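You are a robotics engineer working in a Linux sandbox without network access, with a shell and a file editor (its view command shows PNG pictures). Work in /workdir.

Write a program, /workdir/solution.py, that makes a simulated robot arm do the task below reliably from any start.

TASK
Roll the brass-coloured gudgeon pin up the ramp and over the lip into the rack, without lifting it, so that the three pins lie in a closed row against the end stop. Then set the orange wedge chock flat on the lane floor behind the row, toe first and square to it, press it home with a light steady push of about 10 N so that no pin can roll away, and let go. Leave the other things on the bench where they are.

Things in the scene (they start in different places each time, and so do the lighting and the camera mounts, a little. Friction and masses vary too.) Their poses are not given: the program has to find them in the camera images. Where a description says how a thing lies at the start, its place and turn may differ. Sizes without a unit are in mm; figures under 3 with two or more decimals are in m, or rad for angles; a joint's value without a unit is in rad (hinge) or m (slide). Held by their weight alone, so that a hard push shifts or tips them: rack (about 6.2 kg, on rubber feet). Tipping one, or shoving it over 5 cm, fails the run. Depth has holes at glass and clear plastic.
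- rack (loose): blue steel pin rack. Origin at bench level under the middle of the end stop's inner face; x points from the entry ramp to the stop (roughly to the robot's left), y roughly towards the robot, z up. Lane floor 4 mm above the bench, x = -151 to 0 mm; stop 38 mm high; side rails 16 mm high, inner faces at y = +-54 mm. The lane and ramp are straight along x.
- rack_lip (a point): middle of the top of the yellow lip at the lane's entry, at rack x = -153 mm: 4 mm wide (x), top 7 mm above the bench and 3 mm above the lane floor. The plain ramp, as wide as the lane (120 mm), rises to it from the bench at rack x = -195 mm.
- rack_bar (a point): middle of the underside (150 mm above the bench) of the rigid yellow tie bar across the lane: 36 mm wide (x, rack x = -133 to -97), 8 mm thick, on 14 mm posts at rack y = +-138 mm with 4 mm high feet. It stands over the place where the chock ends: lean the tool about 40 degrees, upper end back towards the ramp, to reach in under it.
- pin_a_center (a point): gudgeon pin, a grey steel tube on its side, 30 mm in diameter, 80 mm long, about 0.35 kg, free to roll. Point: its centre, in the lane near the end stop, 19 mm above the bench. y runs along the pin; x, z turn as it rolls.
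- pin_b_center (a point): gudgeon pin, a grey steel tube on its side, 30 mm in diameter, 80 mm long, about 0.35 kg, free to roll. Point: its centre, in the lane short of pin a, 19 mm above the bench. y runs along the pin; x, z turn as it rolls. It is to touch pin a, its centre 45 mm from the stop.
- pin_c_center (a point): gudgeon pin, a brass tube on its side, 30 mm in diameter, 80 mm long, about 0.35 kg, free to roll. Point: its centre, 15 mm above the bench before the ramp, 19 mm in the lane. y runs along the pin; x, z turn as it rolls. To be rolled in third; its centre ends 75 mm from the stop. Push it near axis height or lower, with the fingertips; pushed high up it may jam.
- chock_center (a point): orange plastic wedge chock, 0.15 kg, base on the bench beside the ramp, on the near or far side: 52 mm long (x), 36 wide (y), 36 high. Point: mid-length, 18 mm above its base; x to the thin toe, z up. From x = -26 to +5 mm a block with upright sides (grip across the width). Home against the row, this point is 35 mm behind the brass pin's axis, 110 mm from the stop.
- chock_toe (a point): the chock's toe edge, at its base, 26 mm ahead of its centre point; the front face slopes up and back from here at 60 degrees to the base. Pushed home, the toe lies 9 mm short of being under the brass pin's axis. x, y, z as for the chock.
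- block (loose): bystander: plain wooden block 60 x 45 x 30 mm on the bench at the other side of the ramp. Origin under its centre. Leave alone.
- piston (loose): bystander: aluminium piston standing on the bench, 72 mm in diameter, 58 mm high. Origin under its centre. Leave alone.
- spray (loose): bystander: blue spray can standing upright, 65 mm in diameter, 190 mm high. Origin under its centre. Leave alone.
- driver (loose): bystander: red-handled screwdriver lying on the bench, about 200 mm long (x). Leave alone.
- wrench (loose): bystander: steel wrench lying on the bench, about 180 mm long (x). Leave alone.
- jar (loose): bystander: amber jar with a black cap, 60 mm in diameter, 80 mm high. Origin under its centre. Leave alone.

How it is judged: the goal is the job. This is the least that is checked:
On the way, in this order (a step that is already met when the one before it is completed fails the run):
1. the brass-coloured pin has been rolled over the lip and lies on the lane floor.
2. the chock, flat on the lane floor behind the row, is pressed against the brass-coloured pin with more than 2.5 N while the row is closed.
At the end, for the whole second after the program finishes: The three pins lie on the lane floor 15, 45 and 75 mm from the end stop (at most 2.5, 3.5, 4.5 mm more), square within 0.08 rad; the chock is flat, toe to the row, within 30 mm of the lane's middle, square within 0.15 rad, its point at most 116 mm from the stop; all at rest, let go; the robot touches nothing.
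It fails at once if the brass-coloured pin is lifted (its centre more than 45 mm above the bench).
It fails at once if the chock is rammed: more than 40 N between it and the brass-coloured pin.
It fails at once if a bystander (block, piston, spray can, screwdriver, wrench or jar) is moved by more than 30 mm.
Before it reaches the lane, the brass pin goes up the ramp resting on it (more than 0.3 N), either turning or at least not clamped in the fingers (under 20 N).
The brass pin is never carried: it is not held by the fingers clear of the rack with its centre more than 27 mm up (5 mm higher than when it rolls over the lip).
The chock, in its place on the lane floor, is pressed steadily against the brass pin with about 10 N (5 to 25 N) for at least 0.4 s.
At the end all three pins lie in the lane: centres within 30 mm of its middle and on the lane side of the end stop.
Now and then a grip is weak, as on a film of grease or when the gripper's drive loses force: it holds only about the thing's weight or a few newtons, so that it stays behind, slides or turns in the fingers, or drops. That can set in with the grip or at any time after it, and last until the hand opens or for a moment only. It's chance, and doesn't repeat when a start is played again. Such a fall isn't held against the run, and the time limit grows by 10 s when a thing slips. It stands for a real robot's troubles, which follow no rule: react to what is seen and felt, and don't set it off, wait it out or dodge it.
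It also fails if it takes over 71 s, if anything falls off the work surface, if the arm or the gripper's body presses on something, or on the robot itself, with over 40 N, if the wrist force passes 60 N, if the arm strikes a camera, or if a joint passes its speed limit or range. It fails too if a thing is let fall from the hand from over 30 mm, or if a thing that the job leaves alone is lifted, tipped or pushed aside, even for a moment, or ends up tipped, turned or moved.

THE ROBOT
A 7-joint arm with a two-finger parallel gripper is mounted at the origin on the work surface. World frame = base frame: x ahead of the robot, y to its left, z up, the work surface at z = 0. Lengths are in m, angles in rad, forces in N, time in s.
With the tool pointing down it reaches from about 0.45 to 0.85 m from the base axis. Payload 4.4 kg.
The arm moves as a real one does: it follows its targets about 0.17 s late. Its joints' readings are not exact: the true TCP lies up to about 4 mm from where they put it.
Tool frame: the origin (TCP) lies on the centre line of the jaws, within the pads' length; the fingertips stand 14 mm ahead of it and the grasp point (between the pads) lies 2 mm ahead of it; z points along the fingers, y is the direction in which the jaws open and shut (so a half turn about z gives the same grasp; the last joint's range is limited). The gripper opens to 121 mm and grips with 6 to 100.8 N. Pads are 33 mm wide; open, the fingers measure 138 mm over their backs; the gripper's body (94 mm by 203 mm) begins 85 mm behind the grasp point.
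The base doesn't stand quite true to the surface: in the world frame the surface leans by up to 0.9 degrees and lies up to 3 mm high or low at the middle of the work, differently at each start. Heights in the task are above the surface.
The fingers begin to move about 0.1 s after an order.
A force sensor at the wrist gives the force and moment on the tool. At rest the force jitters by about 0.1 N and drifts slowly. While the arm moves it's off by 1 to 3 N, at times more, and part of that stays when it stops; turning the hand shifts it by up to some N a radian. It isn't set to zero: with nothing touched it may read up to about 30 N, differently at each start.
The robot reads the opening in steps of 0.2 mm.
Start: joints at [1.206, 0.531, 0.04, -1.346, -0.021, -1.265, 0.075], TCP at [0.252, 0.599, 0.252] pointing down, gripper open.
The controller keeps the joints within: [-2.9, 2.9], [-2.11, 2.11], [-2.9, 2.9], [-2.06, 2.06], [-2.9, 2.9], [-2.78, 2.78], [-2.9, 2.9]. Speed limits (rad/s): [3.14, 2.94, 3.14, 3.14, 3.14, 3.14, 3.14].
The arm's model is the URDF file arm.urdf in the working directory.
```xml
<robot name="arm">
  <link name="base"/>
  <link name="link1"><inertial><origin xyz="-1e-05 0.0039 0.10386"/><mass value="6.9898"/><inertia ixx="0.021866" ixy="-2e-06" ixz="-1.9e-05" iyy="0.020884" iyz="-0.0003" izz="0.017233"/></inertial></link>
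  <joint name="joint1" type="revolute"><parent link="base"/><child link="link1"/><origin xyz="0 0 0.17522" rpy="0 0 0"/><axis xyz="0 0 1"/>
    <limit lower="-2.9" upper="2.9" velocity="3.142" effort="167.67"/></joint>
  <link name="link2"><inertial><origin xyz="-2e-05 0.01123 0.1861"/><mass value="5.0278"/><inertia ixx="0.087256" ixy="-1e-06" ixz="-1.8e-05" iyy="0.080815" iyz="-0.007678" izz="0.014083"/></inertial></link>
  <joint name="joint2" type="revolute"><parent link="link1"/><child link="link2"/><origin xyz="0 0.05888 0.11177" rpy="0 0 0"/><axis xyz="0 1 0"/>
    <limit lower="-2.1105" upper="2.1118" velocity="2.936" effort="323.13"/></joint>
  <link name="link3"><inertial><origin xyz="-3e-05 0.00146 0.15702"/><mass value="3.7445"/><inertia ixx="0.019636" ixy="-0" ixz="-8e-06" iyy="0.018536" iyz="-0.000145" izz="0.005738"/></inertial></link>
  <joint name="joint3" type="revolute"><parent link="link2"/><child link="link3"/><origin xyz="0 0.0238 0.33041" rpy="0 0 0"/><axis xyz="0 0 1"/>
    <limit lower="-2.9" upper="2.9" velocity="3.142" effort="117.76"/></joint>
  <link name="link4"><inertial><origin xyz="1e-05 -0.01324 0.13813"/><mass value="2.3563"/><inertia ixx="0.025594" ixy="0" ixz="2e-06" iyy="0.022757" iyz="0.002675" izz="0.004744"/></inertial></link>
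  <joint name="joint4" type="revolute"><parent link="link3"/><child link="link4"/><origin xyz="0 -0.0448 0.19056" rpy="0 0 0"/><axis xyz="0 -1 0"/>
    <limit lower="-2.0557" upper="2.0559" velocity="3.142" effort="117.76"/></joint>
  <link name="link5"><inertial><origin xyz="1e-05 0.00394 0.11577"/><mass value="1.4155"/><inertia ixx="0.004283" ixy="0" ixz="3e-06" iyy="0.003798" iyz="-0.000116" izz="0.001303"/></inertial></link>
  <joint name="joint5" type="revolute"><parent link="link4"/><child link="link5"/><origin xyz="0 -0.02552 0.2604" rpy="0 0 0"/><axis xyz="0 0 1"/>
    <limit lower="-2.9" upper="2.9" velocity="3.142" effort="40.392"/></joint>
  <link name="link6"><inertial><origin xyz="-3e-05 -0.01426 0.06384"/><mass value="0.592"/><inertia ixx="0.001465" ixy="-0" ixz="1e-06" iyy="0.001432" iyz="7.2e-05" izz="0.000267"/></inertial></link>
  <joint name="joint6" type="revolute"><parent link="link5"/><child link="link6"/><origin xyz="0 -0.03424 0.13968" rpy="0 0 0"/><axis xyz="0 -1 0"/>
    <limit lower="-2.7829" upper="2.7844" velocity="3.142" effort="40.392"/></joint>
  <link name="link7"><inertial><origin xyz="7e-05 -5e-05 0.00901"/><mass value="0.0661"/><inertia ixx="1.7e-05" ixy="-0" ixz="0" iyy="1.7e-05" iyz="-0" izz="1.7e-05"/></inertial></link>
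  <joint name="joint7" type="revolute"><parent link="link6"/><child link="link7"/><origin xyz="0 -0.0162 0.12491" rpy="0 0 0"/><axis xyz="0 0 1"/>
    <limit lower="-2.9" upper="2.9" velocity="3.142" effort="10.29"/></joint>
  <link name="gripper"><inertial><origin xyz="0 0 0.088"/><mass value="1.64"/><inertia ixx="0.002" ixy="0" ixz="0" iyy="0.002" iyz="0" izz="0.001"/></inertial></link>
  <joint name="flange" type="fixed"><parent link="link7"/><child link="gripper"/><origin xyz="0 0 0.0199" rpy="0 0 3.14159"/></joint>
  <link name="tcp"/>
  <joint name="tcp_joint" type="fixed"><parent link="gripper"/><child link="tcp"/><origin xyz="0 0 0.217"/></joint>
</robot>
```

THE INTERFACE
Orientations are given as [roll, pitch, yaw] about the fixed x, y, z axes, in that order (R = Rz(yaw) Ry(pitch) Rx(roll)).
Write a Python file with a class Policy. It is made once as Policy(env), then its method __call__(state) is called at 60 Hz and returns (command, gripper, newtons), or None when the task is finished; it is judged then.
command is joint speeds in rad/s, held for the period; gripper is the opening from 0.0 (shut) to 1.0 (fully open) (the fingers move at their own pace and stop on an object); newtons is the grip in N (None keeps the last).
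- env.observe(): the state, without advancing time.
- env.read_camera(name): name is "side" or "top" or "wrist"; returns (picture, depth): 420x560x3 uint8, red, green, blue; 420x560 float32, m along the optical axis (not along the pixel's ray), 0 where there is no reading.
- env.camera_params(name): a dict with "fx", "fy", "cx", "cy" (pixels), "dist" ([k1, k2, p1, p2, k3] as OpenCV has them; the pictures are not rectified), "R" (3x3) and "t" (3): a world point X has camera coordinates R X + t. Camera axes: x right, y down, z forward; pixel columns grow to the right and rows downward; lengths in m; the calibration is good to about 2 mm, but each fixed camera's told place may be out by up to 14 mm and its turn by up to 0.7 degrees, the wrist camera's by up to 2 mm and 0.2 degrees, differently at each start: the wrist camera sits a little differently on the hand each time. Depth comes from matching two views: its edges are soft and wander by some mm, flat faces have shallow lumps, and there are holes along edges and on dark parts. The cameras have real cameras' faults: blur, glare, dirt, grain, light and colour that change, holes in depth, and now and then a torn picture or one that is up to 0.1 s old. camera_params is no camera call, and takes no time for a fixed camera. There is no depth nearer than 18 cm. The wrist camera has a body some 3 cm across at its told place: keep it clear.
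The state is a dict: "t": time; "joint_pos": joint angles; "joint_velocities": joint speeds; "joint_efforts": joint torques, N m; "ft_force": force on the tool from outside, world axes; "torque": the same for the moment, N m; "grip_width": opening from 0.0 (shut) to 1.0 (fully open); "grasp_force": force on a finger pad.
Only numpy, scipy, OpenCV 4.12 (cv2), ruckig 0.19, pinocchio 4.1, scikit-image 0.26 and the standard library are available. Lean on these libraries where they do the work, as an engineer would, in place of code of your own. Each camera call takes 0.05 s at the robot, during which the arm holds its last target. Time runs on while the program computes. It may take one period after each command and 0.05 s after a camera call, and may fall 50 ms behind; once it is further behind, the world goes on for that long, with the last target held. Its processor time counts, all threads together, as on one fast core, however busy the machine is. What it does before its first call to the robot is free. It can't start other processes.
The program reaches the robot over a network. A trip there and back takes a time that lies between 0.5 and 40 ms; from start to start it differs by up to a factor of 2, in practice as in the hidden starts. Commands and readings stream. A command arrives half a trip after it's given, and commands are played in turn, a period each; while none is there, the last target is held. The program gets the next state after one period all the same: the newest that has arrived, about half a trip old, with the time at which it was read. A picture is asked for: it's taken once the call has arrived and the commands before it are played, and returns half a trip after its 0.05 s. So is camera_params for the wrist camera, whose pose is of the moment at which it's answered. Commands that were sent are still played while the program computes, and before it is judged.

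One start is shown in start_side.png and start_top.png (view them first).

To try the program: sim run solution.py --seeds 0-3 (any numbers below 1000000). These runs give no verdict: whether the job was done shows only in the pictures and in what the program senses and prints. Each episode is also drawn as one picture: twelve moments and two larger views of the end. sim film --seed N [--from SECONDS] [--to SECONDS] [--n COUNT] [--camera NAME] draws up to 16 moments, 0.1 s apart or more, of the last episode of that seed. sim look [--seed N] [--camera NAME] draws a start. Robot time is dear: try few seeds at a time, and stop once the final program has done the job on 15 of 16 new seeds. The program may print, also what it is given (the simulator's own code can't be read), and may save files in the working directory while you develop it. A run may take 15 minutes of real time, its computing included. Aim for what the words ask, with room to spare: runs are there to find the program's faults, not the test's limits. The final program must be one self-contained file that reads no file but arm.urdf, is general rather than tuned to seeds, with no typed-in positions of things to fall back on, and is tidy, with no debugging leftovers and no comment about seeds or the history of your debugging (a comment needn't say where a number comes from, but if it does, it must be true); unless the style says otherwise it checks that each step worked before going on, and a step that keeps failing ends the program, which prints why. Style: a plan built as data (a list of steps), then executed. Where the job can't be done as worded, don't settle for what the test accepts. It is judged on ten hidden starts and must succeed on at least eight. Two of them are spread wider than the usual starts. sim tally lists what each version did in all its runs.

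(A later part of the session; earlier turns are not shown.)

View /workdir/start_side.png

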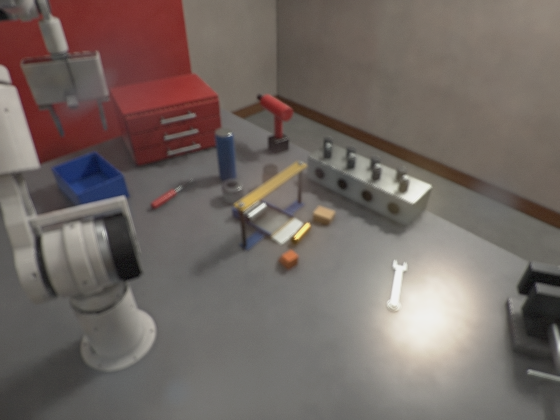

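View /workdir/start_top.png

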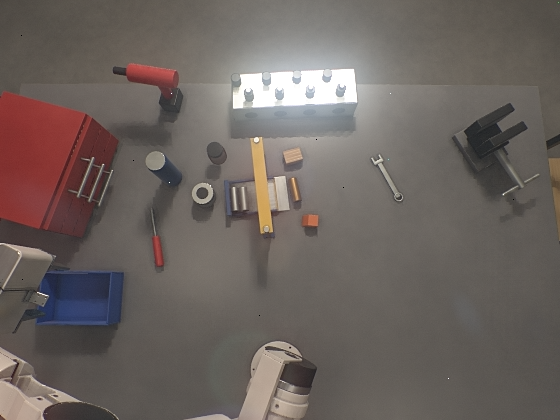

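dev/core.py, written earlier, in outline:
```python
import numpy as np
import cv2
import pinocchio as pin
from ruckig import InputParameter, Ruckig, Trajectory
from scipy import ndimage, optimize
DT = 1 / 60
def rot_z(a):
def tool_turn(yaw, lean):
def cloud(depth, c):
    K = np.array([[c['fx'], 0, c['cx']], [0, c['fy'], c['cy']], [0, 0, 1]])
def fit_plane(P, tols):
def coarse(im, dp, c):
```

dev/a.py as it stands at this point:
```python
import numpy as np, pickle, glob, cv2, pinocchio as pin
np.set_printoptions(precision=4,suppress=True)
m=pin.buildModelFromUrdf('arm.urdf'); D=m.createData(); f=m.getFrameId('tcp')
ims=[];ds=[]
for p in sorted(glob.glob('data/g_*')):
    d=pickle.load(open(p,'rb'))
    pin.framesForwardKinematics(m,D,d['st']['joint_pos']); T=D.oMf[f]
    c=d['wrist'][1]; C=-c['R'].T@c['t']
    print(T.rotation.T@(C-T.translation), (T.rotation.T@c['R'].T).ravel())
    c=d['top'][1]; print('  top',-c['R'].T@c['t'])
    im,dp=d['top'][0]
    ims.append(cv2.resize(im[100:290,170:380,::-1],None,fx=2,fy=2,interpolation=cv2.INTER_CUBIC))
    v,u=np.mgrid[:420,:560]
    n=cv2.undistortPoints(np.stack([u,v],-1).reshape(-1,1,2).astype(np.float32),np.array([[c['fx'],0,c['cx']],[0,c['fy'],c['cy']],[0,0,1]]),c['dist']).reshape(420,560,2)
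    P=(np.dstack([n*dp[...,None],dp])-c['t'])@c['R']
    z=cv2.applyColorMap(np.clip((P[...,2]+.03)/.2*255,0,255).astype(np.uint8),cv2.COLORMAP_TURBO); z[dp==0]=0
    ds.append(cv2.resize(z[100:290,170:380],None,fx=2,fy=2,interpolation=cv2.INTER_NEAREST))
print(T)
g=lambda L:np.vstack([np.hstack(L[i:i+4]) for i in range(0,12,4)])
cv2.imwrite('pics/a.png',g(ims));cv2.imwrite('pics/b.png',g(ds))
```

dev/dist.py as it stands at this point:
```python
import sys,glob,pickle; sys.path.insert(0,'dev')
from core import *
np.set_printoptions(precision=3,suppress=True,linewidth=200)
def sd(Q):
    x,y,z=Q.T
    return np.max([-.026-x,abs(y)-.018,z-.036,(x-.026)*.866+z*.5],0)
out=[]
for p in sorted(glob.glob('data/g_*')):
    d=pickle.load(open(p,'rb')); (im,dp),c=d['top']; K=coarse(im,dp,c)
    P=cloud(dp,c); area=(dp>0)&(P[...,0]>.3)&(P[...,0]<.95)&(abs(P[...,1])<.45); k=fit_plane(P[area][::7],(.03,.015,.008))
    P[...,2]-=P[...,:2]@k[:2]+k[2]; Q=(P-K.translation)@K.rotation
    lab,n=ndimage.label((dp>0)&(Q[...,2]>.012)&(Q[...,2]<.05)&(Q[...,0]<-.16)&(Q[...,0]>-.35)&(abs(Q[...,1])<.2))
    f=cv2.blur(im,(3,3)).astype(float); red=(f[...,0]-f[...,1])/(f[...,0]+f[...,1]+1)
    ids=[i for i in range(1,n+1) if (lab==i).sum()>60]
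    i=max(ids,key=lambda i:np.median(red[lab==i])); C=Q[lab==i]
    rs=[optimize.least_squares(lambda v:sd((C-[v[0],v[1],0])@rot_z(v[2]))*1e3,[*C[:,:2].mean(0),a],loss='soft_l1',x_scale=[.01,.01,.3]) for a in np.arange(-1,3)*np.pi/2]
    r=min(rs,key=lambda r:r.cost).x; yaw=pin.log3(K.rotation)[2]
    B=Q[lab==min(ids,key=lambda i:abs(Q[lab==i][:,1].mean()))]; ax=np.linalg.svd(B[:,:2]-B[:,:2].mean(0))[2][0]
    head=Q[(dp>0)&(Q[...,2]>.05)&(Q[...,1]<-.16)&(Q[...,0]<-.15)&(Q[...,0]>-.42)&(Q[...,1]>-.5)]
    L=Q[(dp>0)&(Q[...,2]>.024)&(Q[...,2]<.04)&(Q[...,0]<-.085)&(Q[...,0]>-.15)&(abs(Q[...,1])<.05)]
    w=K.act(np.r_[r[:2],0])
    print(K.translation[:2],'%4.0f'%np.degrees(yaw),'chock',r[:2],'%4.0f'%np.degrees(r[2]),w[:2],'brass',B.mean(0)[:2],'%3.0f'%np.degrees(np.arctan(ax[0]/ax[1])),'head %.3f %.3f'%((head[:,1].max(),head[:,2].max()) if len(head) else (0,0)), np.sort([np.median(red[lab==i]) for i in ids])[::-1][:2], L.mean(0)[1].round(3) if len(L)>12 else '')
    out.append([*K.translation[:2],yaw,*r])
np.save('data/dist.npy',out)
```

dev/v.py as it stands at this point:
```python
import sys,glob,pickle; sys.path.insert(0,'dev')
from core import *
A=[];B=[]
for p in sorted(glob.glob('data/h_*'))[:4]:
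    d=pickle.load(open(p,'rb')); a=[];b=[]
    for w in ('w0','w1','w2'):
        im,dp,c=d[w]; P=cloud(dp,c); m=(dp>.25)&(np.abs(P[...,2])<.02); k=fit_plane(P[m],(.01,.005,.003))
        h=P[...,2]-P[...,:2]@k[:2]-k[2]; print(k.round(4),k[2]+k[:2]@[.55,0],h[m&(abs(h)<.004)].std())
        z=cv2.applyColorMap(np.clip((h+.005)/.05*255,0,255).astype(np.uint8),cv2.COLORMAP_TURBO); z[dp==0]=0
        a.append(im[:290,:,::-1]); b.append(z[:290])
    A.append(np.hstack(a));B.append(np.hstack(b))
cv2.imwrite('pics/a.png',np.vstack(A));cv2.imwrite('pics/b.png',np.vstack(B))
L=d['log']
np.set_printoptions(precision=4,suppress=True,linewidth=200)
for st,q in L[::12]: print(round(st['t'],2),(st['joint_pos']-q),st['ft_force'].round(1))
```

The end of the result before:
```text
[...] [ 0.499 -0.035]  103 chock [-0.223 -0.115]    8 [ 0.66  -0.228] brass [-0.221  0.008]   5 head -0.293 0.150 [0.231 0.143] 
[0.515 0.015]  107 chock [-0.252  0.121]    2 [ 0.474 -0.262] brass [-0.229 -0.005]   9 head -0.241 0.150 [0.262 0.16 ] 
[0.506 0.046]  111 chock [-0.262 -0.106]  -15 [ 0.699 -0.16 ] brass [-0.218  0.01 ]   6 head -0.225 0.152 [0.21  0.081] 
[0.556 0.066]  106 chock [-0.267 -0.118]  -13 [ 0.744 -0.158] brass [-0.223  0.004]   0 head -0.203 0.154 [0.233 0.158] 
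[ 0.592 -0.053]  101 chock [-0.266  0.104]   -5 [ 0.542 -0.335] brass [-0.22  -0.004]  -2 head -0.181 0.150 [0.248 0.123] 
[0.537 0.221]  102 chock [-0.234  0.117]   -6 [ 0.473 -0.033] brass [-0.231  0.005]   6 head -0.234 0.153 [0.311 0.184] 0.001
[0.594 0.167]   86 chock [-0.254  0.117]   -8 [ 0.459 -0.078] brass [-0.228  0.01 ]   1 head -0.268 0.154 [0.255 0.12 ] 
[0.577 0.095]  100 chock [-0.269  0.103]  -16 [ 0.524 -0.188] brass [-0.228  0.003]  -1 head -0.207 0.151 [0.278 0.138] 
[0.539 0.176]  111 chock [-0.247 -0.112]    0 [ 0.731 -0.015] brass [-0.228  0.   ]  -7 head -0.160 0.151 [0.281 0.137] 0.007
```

```bash
cd /workdir; cat > dev/dist2.py <<'E'
import sys,glob,pickle; sys.path.insert(0,'dev')
from core import *
np.set_printoptions(precision=3,suppress=True,linewidth=200)
X=np.load('data/dist.npy'); L=[]
for j,(p,x) in enumerate(zip(sorted(glob.glob('data/g_*')),X)):
    d=pickle.load(open(p,'rb')); (im,dp),c=d['top']; K=coarse(im,dp,c)
    P=cloud(dp,c); area=(dp>0)&(P[...,0]>.3)&(P[...,0]<.95)&(abs(P[...,1])<.45); k=fit_plane(P[area][::7],(.03,.015,.008))
    P[...,2]-=P[...,:2]@k[:2]+k[2]; Q=(P-K.translation)@K.rotation
    O=Q[(dp>0)&(Q[...,2]>.045)&(Q[...,1]<-.17)&(Q[...,2]<.3)]
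    cl=[]
    if x[4]<0:
      for lean in (40,20,0):
        T=pin.SE3(tool_turn(x[5] if abs(x[5])<1 else 0,np.radians(lean)),np.array([x[3]-.012,x[4],.027]))
        q=abs((O-T.translation)@T.rotation-[0,0,-.14])-[.047,.1015,.057]
        cl.append((np.linalg.norm(np.maximum(q,0),axis=1)+np.minimum(q.max(1),0)).min())
      print(j,np.array(cl))
    if j in(1,47,42,9,25,10,8,19):
        c=cv2.resize(im[60:290,170:400,::-1],None,fx=2,fy=2,interpolation=cv2.INTER_CUBIC);cv2.putText(c,str(j),(5,20),0,.7,(0,255,0),2);L.append(c)
cv2.imwrite('pics/a.png',np.vstack([np.hstack(L[:4]),np.hstack(L[4:])]))
E
python dev/dist2.py
```

View /workdir/pics/a.png

```text
1 [-0.009 -0.003  0.008]
2 [0.127 0.115 0.103]
4 [0.07  0.071 0.063]
8 [-0.008  0.003  0.018]
9 [0.05  0.05  0.052]
10 [0.242 0.213 0.182]
15 [0.101 0.098 0.093]
16 [0.067 0.067 0.066]
17 [0.082 0.073 0.063]
19 [-0.01   0.002  0.016]
20 [0.142 0.115 0.085]
22 [0.107 0.099 0.097]
24 [0.082 0.068 0.035]
26 [0.097 0.11  0.086]
27 [0.082 0.069 0.052]
28 [0.13  0.124 0.119]
32 [0.074 0.084 0.096]
35 [0.088 0.092 0.095]
36 [0.115 0.107 0.077]
38 [0.034 0.035 0.036]
39 [0.065 0.067 0.075]
41 [0.046 0.047 0.052]
42 [0.008 0.009 0.013]
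47 [-0.03  -0.011  0.004]
```

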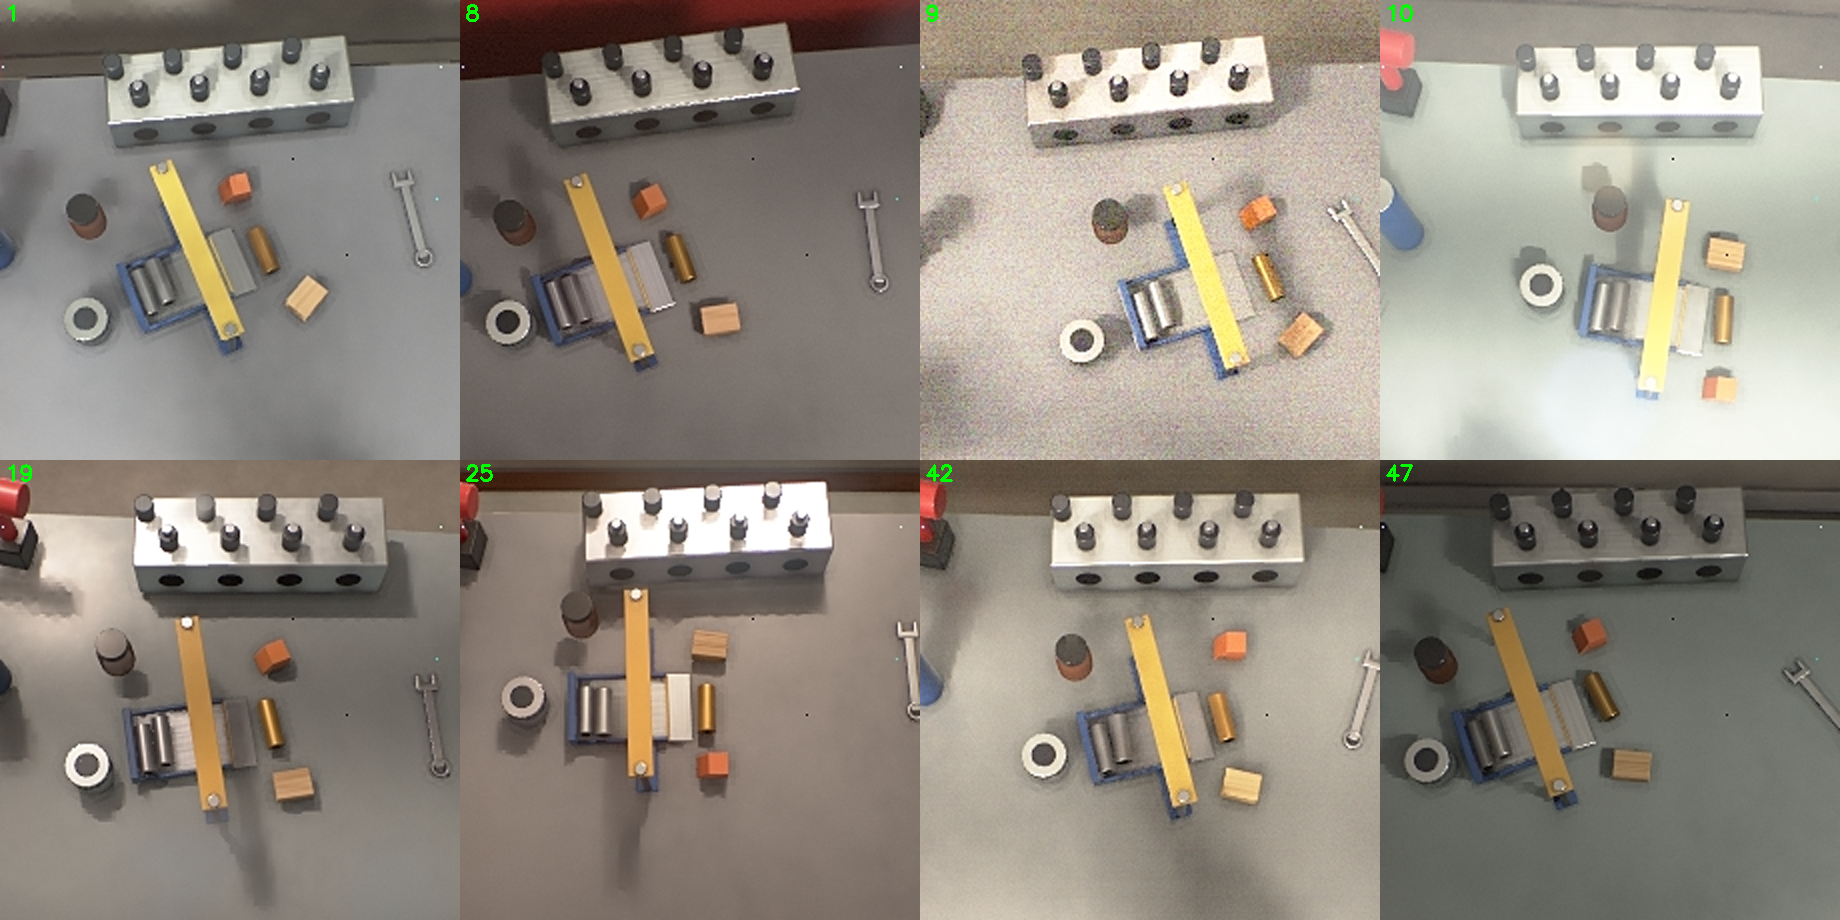

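```bash
cd /workdir; cat > dev/p1.py <<'E'
"""Roll the brass gudgeon pin into the rack and chock the row.

The job is the list of steps in PLAN. A step is an action followed by a check; both are
generators that yield one robot command per period. A step that fails is tried again from a
fresh look, and one that keeps failing ends the program.

Unless said otherwise, places are in the rack frame (x towards the stop, z up from the bench),
in metres. A tool pose is a place, a yaw about z and a lean (upper end back, against its yaw).
"""
from collections import deque, namedtuple

import cv2
import numpy as np
import pinocchio as pin
from ruckig import InputParameter, Ruckig, Trajectory
from scipy import ndimage
from scipy.optimize import least_squares

DT = 1 / 60
deg = np.radians

# The rack and the things that go into it.
FLOOR_Z, LIP_Z = 0.004, 0.007
RAMP_FOOT_X, LIP_X, LANE_START_X = -0.195, -0.153, -0.151
LANE_HALF_WIDTH, RAIL_Z = 0.054, 0.016
BAR_X, BAR_TOP_Z, POST_Y = -0.115, 0.158, 0.138
PIN_RADIUS, PIN_LENGTH = 0.015, 0.080
ROW_X = (-0.015, -0.045, -0.075)
CHOCK_WIDTH, CHOCK_HEIGHT, CHOCK_HALF_LENGTH = 0.036, 0.036, 0.026
CHOCK_HOME_X = -0.110

# The hand, in the tool frame.
MAX_OPENING, FINGER_THICKNESS, PAD_HALF_WIDTH, TIP_AHEAD = 0.121, 0.0085, 0.0165, 0.014
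HAND_BOXES = (  # centre and half size of the body, the wrist and the camera
    ((0, 0, -0.140), (0.047, 0.1015, 0.057)),
    ((0, 0, -0.300), (0.050, 0.050, 0.103)),
    ((0.068, 0.017, -0.196), (0.018, 0.018, 0.018)))
WRIST_ROWS = 262  # the gripper's body fills the wrist picture below this row


class Fault(Exception):
    """A step did not work."""


# ---------------------------------------------------------------- geometry

def frame(x, y, z=0.0, yaw=0.0):
    return pin.SE3(pin.rpy.rpyToMatrix(0.0, 0.0, yaw), np.array([x, y, z], float))


def tool_pose(x, y, z, lean, yaw=0.0):
    return pin.SE3(pin.rpy.rpyToMatrix(np.pi, -lean, yaw), np.array([x, y, z], float))


def yaw_of(pose):
    return np.arctan2(pose.rotation[1, 0], pose.rotation[0, 0])


def tilt_of(pose):
    return np.arccos(np.clip(pose.rotation[2, 2], -1, 1))


def to_local(pose, points):
    return (points - pose.translation) @ pose.rotation


def axis_angle(angle):
    """The direction of a line that has no front or back, within a quarter turn of zero."""
    return (angle + np.pi / 2) % np.pi - np.pi / 2


def tip_drop(lean):
    """How far the fingertips' lowest edge lies below the TCP."""
    return TIP_AHEAD * np.cos(lean) + PAD_HALF_WIDTH * abs(np.sin(lean))


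def tip_reach(lean):
    """How far the fingertips' front edge lies ahead of the TCP."""
    return TIP_AHEAD * np.sin(lean) + PAD_HALF_WIDTH * np.cos(lean)


def from_faces(beyond):
    """Signed distance to a solid, from the distances beyond each of its square faces."""
    return np.linalg.norm(np.maximum(beyond, 0), axis=1) + np.minimum(beyond.max(axis=1), 0)


def box_distance(points, centre, half):
    return from_faces(np.abs(points - centre) - half)


def rack_distance(points):
    x, y, z = points.T
    folded = np.c_[x, np.abs(y), z]
    slope = LIP_Z / (LIP_X - 0.002 - RAMP_FOOT_X)
    ramp = np.c_[z - np.minimum((x - RAMP_FOOT_X) * slope, LIP_Z), x - LANE_START_X,
                 RAMP_FOOT_X - x, folded[:, 1] - 0.060]
    post = np.c_[np.hypot(x - BAR_X, folded[:, 1] - POST_Y) - 0.007, z - BAR_TOP_Z]
    return np.min([
        from_faces(ramp), from_faces(post),
        box_distance(folded, (-0.0755, 0, 0), (0.0755, 0.060, FLOOR_Z)),
        box_distance(folded, (-0.0755, 0.057, 0), (0.0755, 0.003, RAIL_Z)),
        box_distance(folded, (0.006, 0, 0), (0.006, 0.060, 0.038)),
        box_distance(folded, (BAR_X, 0, 0), (0.018, 0.148, FLOOR_Z)),
        box_distance(folded, (BAR_X, 0, BAR_TOP_Z - 0.004), (0.018, 0.148, 0.004))], axis=0)


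def pin_distance(points):
    """Signed distance to a pin that lies along y."""
    x, y, z = points.T
    return from_faces(np.c_[np.hypot(x, z) - PIN_RADIUS, np.abs(y) - PIN_LENGTH / 2])


def chock_distance(points):
    """Signed distance to a chock whose origin is the middle of its base."""
    x, y, z = points.T
    front = (x - CHOCK_HALF_LENGTH) * np.sin(deg(60)) + z * np.cos(deg(60))
    return np.max([front, -CHOCK_HALF_LENGTH - x, np.abs(y) - CHOCK_WIDTH / 2, z - CHOCK_HEIGHT, -z], axis=0)


# ---------------------------------------------------------------- perception

FLAT, FREE = (0, 1, 5), (0, 1, 2, 3, 4, 5)  # the parts of a twist that a fit may change
View = namedtuple("View", "points colours valid")  # pictures of world points, RGB and a mask


def thin(points, count):
    return points[::max(1, len(points) // count)]


def fit(distance, points, guess, freedoms, scale=0.002):
    """Move a solid from the guess onto the points. Returns its pose and the share of points on it."""
    def pose(step):
        twist = np.zeros(6)
        twist[list(freedoms)] = step
        return guess * pin.exp6(twist * (1, 1, 1, 20, 20, 20) * 1e-3)

    def misfit(step):
        return distance(to_local(pose(step - 1), points)) / scale

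    result = least_squares(misfit, np.ones(len(freedoms)), loss="cauchy", diff_step=1e-2,
                           ftol=1e-4, max_nfev=25)
    return pose(result.x - 1), np.mean(np.abs(result.fun) * scale < 0.002)


def find_bench(view):
    """A frame on the bench top, under or over the world's origin."""
    points = view.points[view.valid]
    points = thin(points[(np.abs(points[:, 2]) < 0.04) & (points[:, 0] > 0.25) & (points[:, 0] < 0.9)], 6000)
    if len(points) < 1000:
        raise Fault("the bench is not in view")
    plan = np.c_[points[:, :2], np.ones(len(points))]
    plane = np.array([0, 0, np.median(points[:, 2])])
    for band in (0.02, 0.01, 0.005, 0.003, 0.002):
        near = np.abs(plan @ plane - points[:, 2]) < band
        plane = np.linalg.lstsq(plan[near], points[near, 2], rcond=None)[0]
    return pin.SE3(pin.rpy.rpyToMatrix(plane[1], -plane[0], 0.0), np.array([0, 0, plane[2]]))


def find_rack(view):
    """The rack's rough pose in the world, from the tie bar: a level strip at a known height."""
    bench = find_bench(view)
    points = to_local(bench, view.points)
    labels, count = ndimage.label(view.valid & (np.abs(points[..., 2] - BAR_TOP_Z) < 0.012))
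    for label in np.flatnonzero(np.bincount(labels.ravel())[1:] > 200) + 1:
        strip = points[labels == label][:, :2]
        centre, size, _ = cv2.minAreaRect(strip.astype(np.float32))
        if 0.27 < max(size) < 0.33 and 0.02 < min(size) < 0.06:
            across = np.linalg.eigh(np.cov(strip.T))[1][:, 0]
            across *= np.sign(across[1])  # the stop is to the robot's left
            return bench * frame(*(centre - BAR_X * across), 0, np.arctan2(across[1], across[0]))
    raise Fault("the rack's tie bar is not in view")


def refine_rack(view, rack):
    """Fit the rack's whole shape, standing on the bench, to a wrist view."""
    bench = find_bench(view)
    rough = bench.inverse() * rack
    rack = bench * frame(*rough.translation[:2], 0, yaw_of(rough))
    world = view.points[view.valid]
    points = to_local(rack, world)
    near = (points[:, 2] > 0.007) & (np.abs(points[:, 0] + 0.07) < 0.1) & (np.abs(points[:, 1]) < 0.17)
    world, points = thin(world[near], 2500), thin(points[near], 2500)
    world = world[rack_distance(points) < 0.008]
    if len(world) < 300:
        raise Fault("too little of the rack is in view")
    rack, share = fit(rack_distance, world, rack, FLAT)
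    if share < 0.6:
        raise Fault("the rack does not match its shape")
    return rack


def loose_points(view, rack):
    """Points (rack frame) and colours of what lies in the rack or on the bench about the ramp."""
    points, colours = to_local(rack, view.points[view.valid]), view.colours[view.valid]
    x, y, z = points.T
    near = (z > 0.008) & (z < 0.075) & (x > -0.48) & (x < 0) & (np.abs(y) < np.where(x < -0.14, 0.2, 0.06))
    points, colours = points[near], colours[near].astype(float)
    apart = rack_distance(points) > 0.004
    return points[apart], colours[apart]


def warmth(colours):
    """About zero for steel, well above for brass, wood and orange plastic."""
    return np.median((colours[:, 0] - colours[:, 2]) / (colours[:, 0] + colours[:, 2] + 1))


def redness(colours):
    """Higher for orange plastic than for brass and wood."""
    return (colours[:, 0] - colours[:, 1]) / (colours[:, 0] + colours[:, 1] + 1)


def clumps(points, least):
    """Index arrays of the groups of points that stand apart, seen from above."""
    if len(points) == 0:
        return []
    cells = tuple(((points[:, :2] - points[:, :2].min(axis=0)) / 0.003).astype(int).T)
    grid = np.zeros(np.max(cells, axis=1) + 1, bool)
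    grid[cells] = True
    labels = ndimage.label(grid, np.ones((3, 3)))[0][cells]
    return [np.flatnonzero(labels == label) for label in np.flatnonzero(np.bincount(labels) >= least)]


Pin = namedtuple("Pin", "x y z skew warmth")  # skew: its turn from lying square across the lane


def find_pins(points, colours):
    """All the pins among the points, nearest the stop first."""
    found = []
    for clump in clumps(points, 150):
        rest, tints = thin(points[clump], 1500), thin(colours[clump], 1500)
        least = 200 * len(rest) / len(clump)
        while len(rest) > least and (pose := best_pin(rest)) is not None:
            local = to_local(pose, rest)
            on_it = pin_distance(local) < 0.004
            if on_it.sum() < least:
                break
            found.append(Pin(*pose.translation, axis_angle(yaw_of(pose)), warmth(tints[on_it])))
            rest, tints = rest[~on_it], tints[~on_it]
    return sorted(found, key=lambda p: -p.x)


def best_pin(points):
    """The pose of the best supported pin: lines through pairs of ridge points vote, then a fit."""
    height = PIN_RADIUS + np.interp(points[:, 0], (RAMP_FOOT_X, LIP_X, -0.14), (0, LIP_Z, FLOOR_Z))
    ridge = points[np.abs(points[:, 2] - height - PIN_RADIUS) < 0.002]
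    if len(ridge) < 20:
        return None
    a, b = ridge[np.random.default_rng(0).integers(len(ridge), size=(2, 600))]
    span = np.linalg.norm(a - b, axis=1)
    wide = np.flatnonzero((span > 0.045) & (span < PIN_LENGTH))[:100]
    if len(wide) == 0:
        return None
    middle, along = (a + b)[wide] / 2 - (0, 0, PIN_RADIUS), ((b - a) / span[:, None])[wide]
    offsets = thin(points, 400)[None] - middle[:, None]
    axial = np.einsum("hpk,hk->hp", offsets, along)
    radial = np.linalg.norm(offsets - axial[..., None] * along[:, None], axis=2)
    best = np.argmax(np.sum((np.abs(radial - PIN_RADIUS) < 0.0015) & (np.abs(axial) < 0.05), axis=1))
    pose = frame(*middle[best], np.arctan2(-along[best, 0], along[best, 1]))
    for _ in range(2):
        local = to_local(pose, points)
        mine = (np.hypot(local[:, 0], local[:, 2]) < PIN_RADIUS + 0.004) & (np.abs(local[:, 1]) < 0.06)
        ends = np.percentile(local[mine & (local[:, 2] > 0.005), 1], (1, 99))
        pose, share = fit(pin_distance, thin(points[mine], 400), pose * frame(0, ends.mean()), (0, 2, 5))
    return pose if share > 0.7 and abs(ends[1] - ends[0] - PIN_LENGTH) < 0.012 else None


def find_chock(points, colours):
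    """The pose of the chock standing on the bench: the reddest clump that has its shape."""
    groups = sorted(clumps(points, 150), key=lambda clump: -np.median(redness(colours[clump])))
    for clump in groups[:3]:
        body = thin(points[clump], 400)
        top = body[np.abs(body[:, 2] - CHOCK_HEIGHT) < 0.003]
        if len(top) < 0.25 * len(body):
            continue
        centre, _, angle = cv2.minAreaRect(top[:, :2].astype(np.float32))
        guesses = [frame(*centre, 0, deg(angle + turn)) * frame(0.0105, 0) for turn in (0, 90, 180, 270)]
        fits = [fit(chock_distance, body, guess, FLAT) for guess in guesses]
        pose, share = min(fits, key=lambda f: np.abs(chock_distance(to_local(f[0], body))).mean())
        if share > 0.7:
            return pose
    raise Fault("the chock is not in view, standing on its base")
E
cat > dev/t1.py <<'E'
import sys,glob,pickle,time; sys.path.insert(0,'dev')
from p1 import *
import core
np.set_printoptions(precision=4,suppress=True,linewidth=200)
def view(im,dp,c,wrist=True):
    v=(dp>(.215 if wrist else 0)); 
    if wrist: v[262:]=False
    return View(core.cloud(dp,c),im,v)
rows=[]
for p in sorted(glob.glob('data/h_*'))[:4]:
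    d=pickle.load(open(p,'rb')); K0=find_rack(view(*d['top'],False)); K=find_rack(view(*d['w0'])); print('top',K0.translation,yaw_of(K0),'bar',K.translation,yaw_of(K)); row=[]
    for w in ('w0','w0b','w1','w2','w2b'):
        V=view(*d[w]); t=time.time(); K=refine_rack(V,K); t1=time.time(); P,C=loose_points(V,K); pins=find_pins(P,C); t2=time.time()
        print(w,K.translation,round(yaw_of(K),4),'%.3f %.3f'%(t1-t,t2-t1),[np.array(x) for x in pins])
        try: c=find_chock(P,C); print('    chock',c.translation,yaw_of(c),time.time()-t2)
        except Fault as e: pass
        if w in('w0','w2'):
            im,dp,c=d[w]; im=cv2.resize(im[:280,100:440,::-1],None,fx=2.5,fy=2.5,interpolation=cv2.INTER_CUBIC)
            X=np.array([[-.153,-.06,.007],[-.153,.06,.007],[-.195,-.06,0],[-.195,.06,0],[0,.06,.038],[0,-.06,.038],[-.133,.148,.158],[-.133,-.148,.158],[-.133,.148,.004],[-.133,-.148,.004],[-.1,.054,.016],[-.1,-.054,.016],[.012,0,.038]])@K.rotation.T+K.translation
            uv=cv2.projectPoints(X,cv2.Rodrigues(c['R'])[0],c['t'],np.array([[c['fx'],0,c['cx']],[0,c['fy'],c['cy']],[0,0,1]]),c['dist'])[0][:,0]
            for u in uv: cv2.circle(im,tuple(np.round((u-[100,0]+.5)*2.5-.5).astype(int)),2,(0,0,255),-1)
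            row.append(im)
    rows.append(np.hstack(row))
cv2.imwrite('pics/a.png',np.vstack(rows[1:4:2]))
E
OMP_NUM_THREADS=1 python dev/t1.py
```

View /workdir/pics/a.png

```text
top [0.5262 0.1747 0.0096] 1.5865819204860727 bar [ 0.5105  0.1647 -0.0007] 1.5880542315028434
Traceback (most recent call last):
  File "/workdir/dev/t1.py", line 13, in <module>
    V=view(*d[w]); t=time.time(); K=refine_rack(V,K); t1=time.time(); P,C=loose_points(V,K); pins=find_pins(P,C); t2=time.time()
                                    ~~~~~~~~~~~^^^^^
  File "/workdir/dev/p1.py", line 188, in refine_rack
    raise Fault("the rack does not match its shape")
p1.Fault: the rack does not match its shape
```

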